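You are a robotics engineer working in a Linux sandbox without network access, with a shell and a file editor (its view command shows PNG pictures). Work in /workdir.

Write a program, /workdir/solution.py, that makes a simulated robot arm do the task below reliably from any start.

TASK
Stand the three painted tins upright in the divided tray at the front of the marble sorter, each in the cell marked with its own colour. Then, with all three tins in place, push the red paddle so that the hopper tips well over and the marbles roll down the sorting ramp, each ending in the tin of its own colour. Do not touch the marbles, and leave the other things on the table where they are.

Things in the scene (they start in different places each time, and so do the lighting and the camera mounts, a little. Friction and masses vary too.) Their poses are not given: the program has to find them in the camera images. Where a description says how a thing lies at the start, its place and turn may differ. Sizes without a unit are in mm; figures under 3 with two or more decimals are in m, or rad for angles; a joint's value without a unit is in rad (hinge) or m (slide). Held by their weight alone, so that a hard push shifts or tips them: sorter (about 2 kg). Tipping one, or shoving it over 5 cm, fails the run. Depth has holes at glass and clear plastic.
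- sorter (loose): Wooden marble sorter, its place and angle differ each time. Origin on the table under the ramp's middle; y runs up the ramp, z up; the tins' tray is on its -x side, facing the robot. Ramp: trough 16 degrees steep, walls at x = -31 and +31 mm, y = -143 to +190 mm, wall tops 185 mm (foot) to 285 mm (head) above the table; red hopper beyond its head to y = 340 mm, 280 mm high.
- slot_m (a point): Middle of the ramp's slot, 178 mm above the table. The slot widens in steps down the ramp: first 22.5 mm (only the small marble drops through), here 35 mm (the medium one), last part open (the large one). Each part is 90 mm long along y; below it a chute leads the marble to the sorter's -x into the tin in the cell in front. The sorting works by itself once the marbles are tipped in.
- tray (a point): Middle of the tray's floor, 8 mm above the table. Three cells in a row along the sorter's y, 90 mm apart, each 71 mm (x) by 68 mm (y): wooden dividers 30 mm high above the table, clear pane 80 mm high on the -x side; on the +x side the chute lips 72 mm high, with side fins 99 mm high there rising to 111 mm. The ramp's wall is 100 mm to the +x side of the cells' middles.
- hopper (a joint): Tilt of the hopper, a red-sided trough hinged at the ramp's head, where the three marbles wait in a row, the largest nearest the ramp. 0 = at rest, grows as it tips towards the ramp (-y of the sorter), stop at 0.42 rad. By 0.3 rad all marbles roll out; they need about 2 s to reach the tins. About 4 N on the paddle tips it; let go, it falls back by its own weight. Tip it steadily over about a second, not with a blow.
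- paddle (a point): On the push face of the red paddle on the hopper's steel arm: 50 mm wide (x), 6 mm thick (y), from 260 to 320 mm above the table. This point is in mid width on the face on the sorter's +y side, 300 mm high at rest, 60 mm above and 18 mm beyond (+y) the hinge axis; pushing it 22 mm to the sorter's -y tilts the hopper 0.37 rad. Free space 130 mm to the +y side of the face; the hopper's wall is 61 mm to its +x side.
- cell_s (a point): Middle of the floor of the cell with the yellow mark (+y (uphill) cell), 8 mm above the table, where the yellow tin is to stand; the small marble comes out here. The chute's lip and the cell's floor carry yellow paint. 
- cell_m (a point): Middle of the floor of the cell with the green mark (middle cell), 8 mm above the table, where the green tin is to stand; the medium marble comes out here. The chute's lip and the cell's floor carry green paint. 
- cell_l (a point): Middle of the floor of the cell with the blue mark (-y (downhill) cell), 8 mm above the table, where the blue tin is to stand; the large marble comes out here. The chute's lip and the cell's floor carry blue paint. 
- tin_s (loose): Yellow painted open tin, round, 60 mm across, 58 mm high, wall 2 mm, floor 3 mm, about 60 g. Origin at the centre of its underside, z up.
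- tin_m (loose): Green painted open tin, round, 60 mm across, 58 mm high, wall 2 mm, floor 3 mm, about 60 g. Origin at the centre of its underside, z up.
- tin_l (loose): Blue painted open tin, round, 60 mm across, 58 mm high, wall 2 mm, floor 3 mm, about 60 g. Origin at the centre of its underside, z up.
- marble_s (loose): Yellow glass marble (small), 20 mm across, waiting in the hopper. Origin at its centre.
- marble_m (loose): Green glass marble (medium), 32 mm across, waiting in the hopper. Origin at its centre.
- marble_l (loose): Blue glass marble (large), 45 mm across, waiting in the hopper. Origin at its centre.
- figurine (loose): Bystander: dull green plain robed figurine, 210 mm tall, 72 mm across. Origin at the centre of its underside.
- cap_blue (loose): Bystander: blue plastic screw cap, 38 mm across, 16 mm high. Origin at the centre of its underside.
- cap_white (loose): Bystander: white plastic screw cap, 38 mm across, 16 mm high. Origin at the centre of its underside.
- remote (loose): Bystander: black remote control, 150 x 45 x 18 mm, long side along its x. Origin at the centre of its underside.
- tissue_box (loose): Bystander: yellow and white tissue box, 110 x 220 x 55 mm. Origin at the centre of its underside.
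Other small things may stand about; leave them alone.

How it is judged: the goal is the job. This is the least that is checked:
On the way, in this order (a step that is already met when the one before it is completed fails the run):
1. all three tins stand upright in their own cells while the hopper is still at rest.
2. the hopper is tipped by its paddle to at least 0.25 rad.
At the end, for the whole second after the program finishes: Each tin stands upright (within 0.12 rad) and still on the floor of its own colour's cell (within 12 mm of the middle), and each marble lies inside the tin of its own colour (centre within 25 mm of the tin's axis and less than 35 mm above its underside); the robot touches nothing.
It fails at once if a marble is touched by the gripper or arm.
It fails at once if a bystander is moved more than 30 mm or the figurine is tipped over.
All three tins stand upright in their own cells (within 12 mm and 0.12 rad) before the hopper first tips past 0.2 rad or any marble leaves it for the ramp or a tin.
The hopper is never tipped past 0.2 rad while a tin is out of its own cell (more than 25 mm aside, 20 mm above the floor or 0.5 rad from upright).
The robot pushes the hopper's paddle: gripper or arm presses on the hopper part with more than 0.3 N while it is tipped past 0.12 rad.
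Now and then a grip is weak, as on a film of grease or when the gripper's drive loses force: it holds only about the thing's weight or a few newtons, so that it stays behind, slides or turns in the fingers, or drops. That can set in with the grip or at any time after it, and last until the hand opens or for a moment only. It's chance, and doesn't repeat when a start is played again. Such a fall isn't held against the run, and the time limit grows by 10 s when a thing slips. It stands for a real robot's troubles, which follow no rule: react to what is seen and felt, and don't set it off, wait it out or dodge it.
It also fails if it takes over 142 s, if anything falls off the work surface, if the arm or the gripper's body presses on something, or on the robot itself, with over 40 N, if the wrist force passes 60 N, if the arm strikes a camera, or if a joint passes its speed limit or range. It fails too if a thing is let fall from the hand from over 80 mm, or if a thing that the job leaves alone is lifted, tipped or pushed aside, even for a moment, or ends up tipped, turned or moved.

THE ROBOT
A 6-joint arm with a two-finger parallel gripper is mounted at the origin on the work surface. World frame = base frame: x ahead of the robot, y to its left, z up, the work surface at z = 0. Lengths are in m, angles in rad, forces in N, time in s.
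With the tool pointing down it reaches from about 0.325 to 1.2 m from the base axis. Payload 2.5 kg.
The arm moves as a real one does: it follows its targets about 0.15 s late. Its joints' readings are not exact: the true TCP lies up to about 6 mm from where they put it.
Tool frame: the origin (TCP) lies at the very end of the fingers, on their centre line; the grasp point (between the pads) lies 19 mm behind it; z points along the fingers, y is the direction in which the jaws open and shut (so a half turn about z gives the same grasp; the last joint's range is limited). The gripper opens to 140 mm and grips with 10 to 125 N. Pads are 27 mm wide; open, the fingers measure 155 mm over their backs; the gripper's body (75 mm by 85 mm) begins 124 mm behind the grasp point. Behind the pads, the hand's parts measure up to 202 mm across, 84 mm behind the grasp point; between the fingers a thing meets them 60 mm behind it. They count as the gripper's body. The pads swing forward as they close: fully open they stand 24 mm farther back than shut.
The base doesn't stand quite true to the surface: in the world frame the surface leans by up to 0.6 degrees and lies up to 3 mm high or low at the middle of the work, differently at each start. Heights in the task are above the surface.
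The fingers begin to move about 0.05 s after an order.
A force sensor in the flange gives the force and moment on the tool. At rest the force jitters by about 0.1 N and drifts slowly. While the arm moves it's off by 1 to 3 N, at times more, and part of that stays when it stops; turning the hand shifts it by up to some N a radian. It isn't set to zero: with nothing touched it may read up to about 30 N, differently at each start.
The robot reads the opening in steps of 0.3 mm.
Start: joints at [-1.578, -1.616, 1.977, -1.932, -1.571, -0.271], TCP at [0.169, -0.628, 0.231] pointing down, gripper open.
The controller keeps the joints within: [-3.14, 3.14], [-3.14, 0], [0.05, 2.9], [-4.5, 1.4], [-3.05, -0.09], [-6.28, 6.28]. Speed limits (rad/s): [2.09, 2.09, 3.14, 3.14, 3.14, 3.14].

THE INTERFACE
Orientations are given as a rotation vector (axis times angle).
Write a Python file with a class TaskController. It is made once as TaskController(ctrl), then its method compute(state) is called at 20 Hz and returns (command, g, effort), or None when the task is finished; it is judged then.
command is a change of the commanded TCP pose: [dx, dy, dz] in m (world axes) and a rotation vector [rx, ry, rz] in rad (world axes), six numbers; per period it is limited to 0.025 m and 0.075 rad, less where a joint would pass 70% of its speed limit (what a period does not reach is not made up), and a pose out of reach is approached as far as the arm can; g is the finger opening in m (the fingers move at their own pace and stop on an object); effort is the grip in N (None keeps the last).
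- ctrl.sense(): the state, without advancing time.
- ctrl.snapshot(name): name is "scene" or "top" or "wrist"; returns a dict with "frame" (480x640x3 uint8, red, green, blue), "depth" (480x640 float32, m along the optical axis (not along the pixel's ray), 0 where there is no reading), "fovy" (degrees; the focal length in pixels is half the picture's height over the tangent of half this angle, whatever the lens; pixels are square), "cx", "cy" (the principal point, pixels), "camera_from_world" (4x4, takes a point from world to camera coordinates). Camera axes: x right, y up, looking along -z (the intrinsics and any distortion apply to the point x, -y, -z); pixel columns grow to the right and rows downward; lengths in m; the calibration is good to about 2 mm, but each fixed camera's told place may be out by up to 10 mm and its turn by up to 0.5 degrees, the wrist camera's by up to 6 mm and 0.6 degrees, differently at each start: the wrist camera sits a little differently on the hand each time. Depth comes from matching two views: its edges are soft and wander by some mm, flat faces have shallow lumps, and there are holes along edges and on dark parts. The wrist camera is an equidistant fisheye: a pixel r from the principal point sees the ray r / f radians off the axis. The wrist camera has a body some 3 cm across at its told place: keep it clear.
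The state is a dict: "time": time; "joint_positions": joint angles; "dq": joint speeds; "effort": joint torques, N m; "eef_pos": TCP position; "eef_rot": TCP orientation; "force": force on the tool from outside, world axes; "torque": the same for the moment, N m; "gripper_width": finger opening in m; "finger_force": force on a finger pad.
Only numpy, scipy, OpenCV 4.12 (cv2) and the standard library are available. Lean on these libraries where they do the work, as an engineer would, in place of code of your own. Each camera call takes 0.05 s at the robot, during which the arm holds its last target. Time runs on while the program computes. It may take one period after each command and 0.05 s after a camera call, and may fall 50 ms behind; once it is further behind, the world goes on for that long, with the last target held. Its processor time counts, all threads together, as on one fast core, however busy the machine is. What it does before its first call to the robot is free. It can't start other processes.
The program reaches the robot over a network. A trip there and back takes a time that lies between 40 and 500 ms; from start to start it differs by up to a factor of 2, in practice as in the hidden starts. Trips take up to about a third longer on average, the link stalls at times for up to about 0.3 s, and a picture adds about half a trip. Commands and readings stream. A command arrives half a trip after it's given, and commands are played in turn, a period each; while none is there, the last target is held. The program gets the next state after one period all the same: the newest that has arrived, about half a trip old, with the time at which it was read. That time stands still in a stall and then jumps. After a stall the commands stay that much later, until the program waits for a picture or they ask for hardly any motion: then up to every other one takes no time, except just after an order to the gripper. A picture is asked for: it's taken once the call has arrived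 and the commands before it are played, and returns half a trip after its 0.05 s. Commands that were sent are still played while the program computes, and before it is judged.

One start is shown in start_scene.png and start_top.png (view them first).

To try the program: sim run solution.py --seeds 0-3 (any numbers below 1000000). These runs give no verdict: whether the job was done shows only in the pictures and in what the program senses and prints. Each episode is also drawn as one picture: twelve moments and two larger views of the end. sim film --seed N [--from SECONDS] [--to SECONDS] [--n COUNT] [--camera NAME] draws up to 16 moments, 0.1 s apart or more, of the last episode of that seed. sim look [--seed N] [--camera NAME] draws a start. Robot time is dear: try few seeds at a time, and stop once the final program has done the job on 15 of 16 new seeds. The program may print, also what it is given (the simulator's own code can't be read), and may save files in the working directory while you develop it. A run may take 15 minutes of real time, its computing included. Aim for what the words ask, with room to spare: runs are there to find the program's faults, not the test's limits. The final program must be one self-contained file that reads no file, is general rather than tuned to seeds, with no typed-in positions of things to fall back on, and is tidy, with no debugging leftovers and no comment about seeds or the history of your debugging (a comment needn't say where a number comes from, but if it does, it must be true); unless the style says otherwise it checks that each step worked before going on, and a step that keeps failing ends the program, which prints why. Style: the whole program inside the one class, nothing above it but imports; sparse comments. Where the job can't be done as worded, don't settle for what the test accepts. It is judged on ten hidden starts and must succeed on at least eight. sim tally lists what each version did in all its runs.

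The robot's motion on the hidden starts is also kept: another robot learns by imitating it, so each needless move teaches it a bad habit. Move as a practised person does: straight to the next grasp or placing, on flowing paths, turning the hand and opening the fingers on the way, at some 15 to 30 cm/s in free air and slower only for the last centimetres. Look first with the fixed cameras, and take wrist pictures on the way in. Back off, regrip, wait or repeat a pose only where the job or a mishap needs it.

View /workdir/start_scene.png

View /workdir/start_top.png

```bash
cd /workdir; ls -la; sim --help; sim run --help; sim look --help; sim film --help; nproc; python3 -V
```

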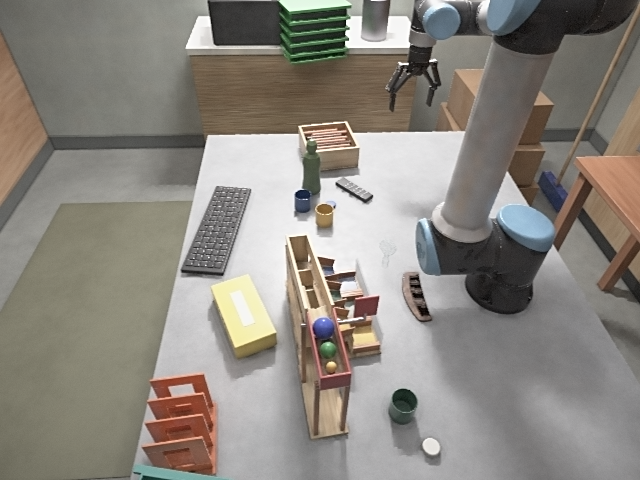

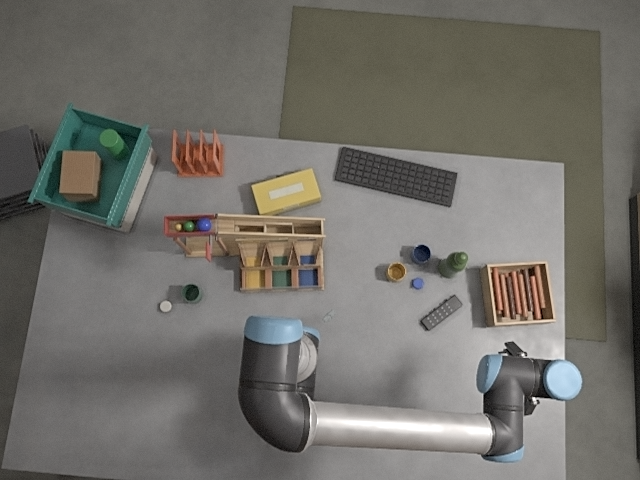

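```text
total 808
drwxr-xr-x  3 agent agent   4096 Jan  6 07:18 .
drwxr-xr-x 23 root  root    4096 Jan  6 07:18 ..
drwxr-xr-x  2 agent agent   4096 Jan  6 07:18 pics
-rw-r--r--  1 agent agent 409652 Jan  1  1970 start_scene.png
-rw-r--r--  1 agent agent 397880 Jan  1  1970 start_top.png
usage: sim [-h] {run,look,film,tally} ...

positional arguments:
  {run,look,film,tally}

options:
  -h, --help            show this help message and exit
usage: sim run [-h] [--seeds SEEDS] [--film] program

positional arguments:
  program

options:
  -h, --help     show this help message and exit
  --seeds SEEDS
  --film
usage: sim look [-h] [--seed SEED] [--camera CAMERA]

options:
  -h, --help       show this help message and exit
  --seed SEED
  --camera CAMERA
usage: sim film [-h] [--seed SEED] [--from START] [--to STOP] [--n N]
                [--camera CAMERA]

options:
  -h, --help       show this help message and exit
  --seed SEED
  --from START
  --to STOP
  --n N
  --camera CAMERA
4
Python 3.13.15
```

```bash
cd /workdir; mkdir -p data; cat > grab.py <<'E'
import numpy as np, pickle, os, time
class TaskController:
    def __init__(s, ctrl):
        s.c=ctrl
    def compute(s, st):
        d={'st':st}
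        for n in ('top','scene','wrist'):
            d[n]=s.c.snapshot(n); print(n, s.c.sense()['time'])
        k=len(os.listdir('/workdir/data'))
        name='/workdir/data/g_%.6f.pkl'%abs(d['top']['camera_from_world'][0,3])
        pickle.dump(d,open(name,'wb')); print(name)
        print(st)
        for n in ('top','scene','wrist'):
            print({k:v for k,v in d[n].items() if k not in('frame','depth')}, np.linalg.inv(d[n]['camera_from_world']))
        return None
E
sim run grab.py --seeds 0-1; ls data pics
```

```text
seed 0: ran (3.18 s)
  peaks (forces smoothed over 0.04 s; joint_speed as a share of its limit): {'wrist_N': 0.03, 'joint_speed': 0.0}
  printed:
    top 0.4583
    scene 1.0667
    wrist 1.6667
    /workdir/data/g_0.042432.pkl
    {'time': 0.0, 'joint_positions': array([-1.57801198, -1.6163065 ,  1.97742284, -1.93189534, -1.57079916,
           -0.27103136]), 'dq': array([ 1.68710073e-03, -8.45345828e-04, -3.02079272e-03, -1.08150776e-03,
           -2.50337193e-03, -4.28827960e-05]), 'effort': array([-1.47826541e-01, -3.98062475e+01, -4.48291615e+01, -4.31659718e+00,
            2.98428085e-03,  1.15153078e-02]), 'eef_pos': array([ 0.16947549, -0.62751705,  0.23120218]), 'eef_rot': array([-2.49431022e+00,  1.90995936e+00,  1.99487619e-05]), 'force': array([ 3.24166438,  5.67516874, -9.47048366]), 'torque': array([ 0.19612874, -0.01876489,  0.05679703]), 'finger_force': 0.0, 'gripper_width': 0.140008}
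    {'fovy': 44.09828697487716, 'cx': 312.70597190511387, 'cy': 241.08014140589563, 'camera_from_world': array([[-0.02091528, -0.99974836, -0.00810977, -0.04243164],
           [ 0.97659218, -0.02216639,  0.21395412, -0.5697092 ],
           [-0.21408005, -0.00344503,  0.97681005, -1.93535381],
           [ 0.        ,  0.        ,  0.        ,  1.        ]])} [[-0.02091528  0.97659218 -0.21408005  0.14116545]
     [-0.99974836 -0.02216639 -0.00344503 -0.06171671]
     [-0.00810977  0.21395412  0.97681005  2.01202056]
     [ 0.          0.          0.          1.        ]]
    {'fovy': 56.024691857413615, 'cx': 319.86119990120176, 'cy': 241.3978087496356, 'camera_from_world': array([[-0.9981453 ,  0.06012679,  0.00952476,  0.51942783],
           [-0.03532978, -0.69955672,  0.71370316, -0.13568841],
           [ 0.04957579,  0.71204295,  0.70038353, -1.34953525],
           [ 0.        ,  0.        ,  0.        ,  1.        ]])} [[-0.9981453  -0.03532978  0.04957579  0.58057489]
     [ 0.06012679 -0.69955672  0.71204295  0.83477378]
     [ 0.00952476  0.71370316  0.70038353  1.03708608]
     [ 0.          0.          0.          1.        ]]
    {'fovy': 63.10589422129176, 'cx': 320.9687415336429, 'cy': 245.98399722154159, 'camera_from_world': array([[-9.65492681e-01, -2.60429312e-01, -6.75227512e-04,
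             1.23342193e-02],
           [ 2.53340196e-01, -9.38603943e-01, -2.34182371e-01,
            -6.00859069e-01],
           [ 6.03541826e-02, -2.26272428e-01,  9.72192451e-01,
            -6.13723683e-01],
           [ 0.00000000e+00,  0.00000000e+00,  0.00000000e+00,
             1.00000000e+00]])} [[-9.65492681e-01  2.53340196e-01  6.03541826e-02  2.01171144e-01]
     [-2.60429312e-01 -9.38603943e-01 -2.26272428e-01 -6.99625247e-01]
     [-6.75227512e-04 -2.34182371e-01  9.72192451e-01  4.55955258e-01]
     [ 0.00000000e+00  0.00000000e+00  0.00000000e+00  1.00000000e+00]]
seed 1: ran (2.85 s)
  peaks (forces smoothed over 0.04 s; joint_speed as a share of its limit): {'wrist_N': 0.03, 'joint_speed': 0.0}
  printed:
    top 0.3667
    scene 0.8583
    wrist 1.4
    /workdir/data/g_0.009707.pkl
    {'time': 0.0, 'joint_positions': array([-1.57799734, -1.61629314,  1.97740261, -1.93191009, -1.57079498,
           -0.27099292]), 'dq': array([-0.00060439,  0.00050146, -0.0026651 ,  0.00030071,  0.00275581,
            0.002846  ]), 'effort': array([ 3.93263669e-01, -4.03338043e+01, -4.47059833e+01, -4.29850291e+00,
            5.42021497e-02,  2.69722238e-02]), 'eef_pos': array([ 0.16948605, -0.62753194,  0.23120882]), 'eef_rot': array([ 2.49429504e+00, -1.90999483e+00,  5.75132523e-06]), 'force': array([ 0.69170829, -5.80623254, -2.45277483]), 'torque': array([0.02032387, 0.00138626, 0.01679192]), 'finger_force': 0.0, 'gripper_width': 0.140008}
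    {'fovy': 44.09828697487716, 'cx': 312.70597190511387, 'cy': 241.08014140589563, 'camera_from_world': array([[-0.03197249, -0.99942302, -0.01146199, -0.00970709],
           [ 0.97698832, -0.03367028,  0.21061845, -0.56096895],
           [-0.21088285, -0.00446423,  0.97750115, -1.95644699],
           [ 0.        ,  0.        ,  0.        ,  1.        ]])} [[-0.03197249  0.97698832 -0.21088285  0.13516863]
     [-0.99942302 -0.03367028 -0.00446423 -0.0373235 ]
     [-0.01146199  0.21061845  0.97750115  2.03046833]
     [ 0.          0.          0.          1.        ]]
    {'fovy': 56.024691857413615, 'cx': 319.86119990120176, 'cy': 241.3978087496356, 'camera_from_world': array([[-0.99807532,  0.06089228,  0.01173828,  0.53038113],
           [-0.03378268, -0.6926202 ,  0.72051092, -0.12204235],
           [ 0.05200373,  0.71872762,  0.69334423, -1.30459933],
           [ 0.        ,  0.        ,  0.        ,  1.        ]])} [[-0.99807532 -0.03378268  0.05200373  0.59308142]
     [ 0.06089228 -0.6926202   0.71872762  0.82082645]
     [ 0.01173828  0.72051092  0.69334423  0.98624351]
     [ 0.          0.          0.          1.        ]]
    {'fovy': 63.10589422129176, 'cx': 320.9687415336429, 'cy': 245.98399722154159, 'camera_from_world': array([[-9.65492698e-01, -2.60429250e-01, -6.75221224e-04,
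             1.23289273e-02],
           [ 2.53340140e-01, -9.38603980e-01, -2.34182283e-01,
            -6.00858414e-01],
           [ 6.03541510e-02, -2.26272345e-01,  9.72192472e-01,
            -6.13724255e-01],
           [ 0.00000000e+00,  0.00000000e+00,  0.00000000e+00,
             1.00000000e+00]])} [[-9.65492698e-01  2.53340140e-01  6.03541510e-02  2.01165850e-01]
     [-2.60429250e-01 -9.38603980e-01 -2.26272345e-01 -6.99626112e-01]
     [-6.75221224e-04 -2.34182283e-01  9.72192472e-01  4.55956030e-01]
     [ 0.00000000e+00  0.00000000e+00  0.00000000e+00  1.00000000e+00]]
2 run
data:
g_0.009707.pkl
g_0.042432.pkl

pics:
```

```bash
cd /workdir; rm data/*; sed -i "s/name='.*/name='\/workdir\/data\/g_%d.pkl'%(time.time()*1000)/; /print(st)/,/linalg/d; s/; print(n, s.c.*//" grab.py; cat grab.py; for i in $(seq 0 11); do sim run grab.py --seeds $i >/dev/null; mv data/g_* data/s$i.pkl; done; ls data pics .; sim tally
cat > mont.py <<'E'
import pickle,cv2,numpy as np
for cam in('top','scene'):
  for b in (0,6):
    im=[pickle.load(open(f'data/s{i}.pkl','rb'))[cam]['frame'] for i in range(b,b+6)]
    cv2.imwrite(f'm_{cam}{b}.png',np.vstack([np.hstack(im[:3]),np.hstack(im[3:])])[...,::-1])
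E
python3 mont.py
```

```text
import numpy as np, pickle, os, time
class TaskController:
    def __init__(s, ctrl):
        s.c=ctrl
    def compute(s, st):
        d={'st':st}
        for n in ('top','scene','wrist'):
            d[n]=s.c.snapshot(n)
        k=len(os.listdir('/workdir/data'))
        name='/workdir/data/g_%d.pkl'%(time.time()*1000)
        pickle.dump(d,open(name,'wb')); print(name)
        return None
.:
data
grab.py
pics
start_scene.png
start_top.png

data:
s0.pkl
s1.pkl
s10.pkl
s11.pkl
s2.pkl
s3.pkl
s4.pkl
s5.pkl
s6.pkl
s7.pkl
s8.pkl
s9.pkl

pics:
version 1, grab.py: 2 runs, on seeds 0-1; peak wrist force 0 N, highest fall 0 mm, largest shift of a thing to be left alone 0 mm
version 2, grab.py: 12 runs, on seeds 0-11; peak wrist force 0 N, highest fall 0 mm, largest shift of a thing to be left alone 0 mm
The program as it stands hasn't run.
```

View /workdir/m_top0.png

View /workdir/m_top6.png

View /workdir/m_scene0.png

View /workdir/m_scene6.png

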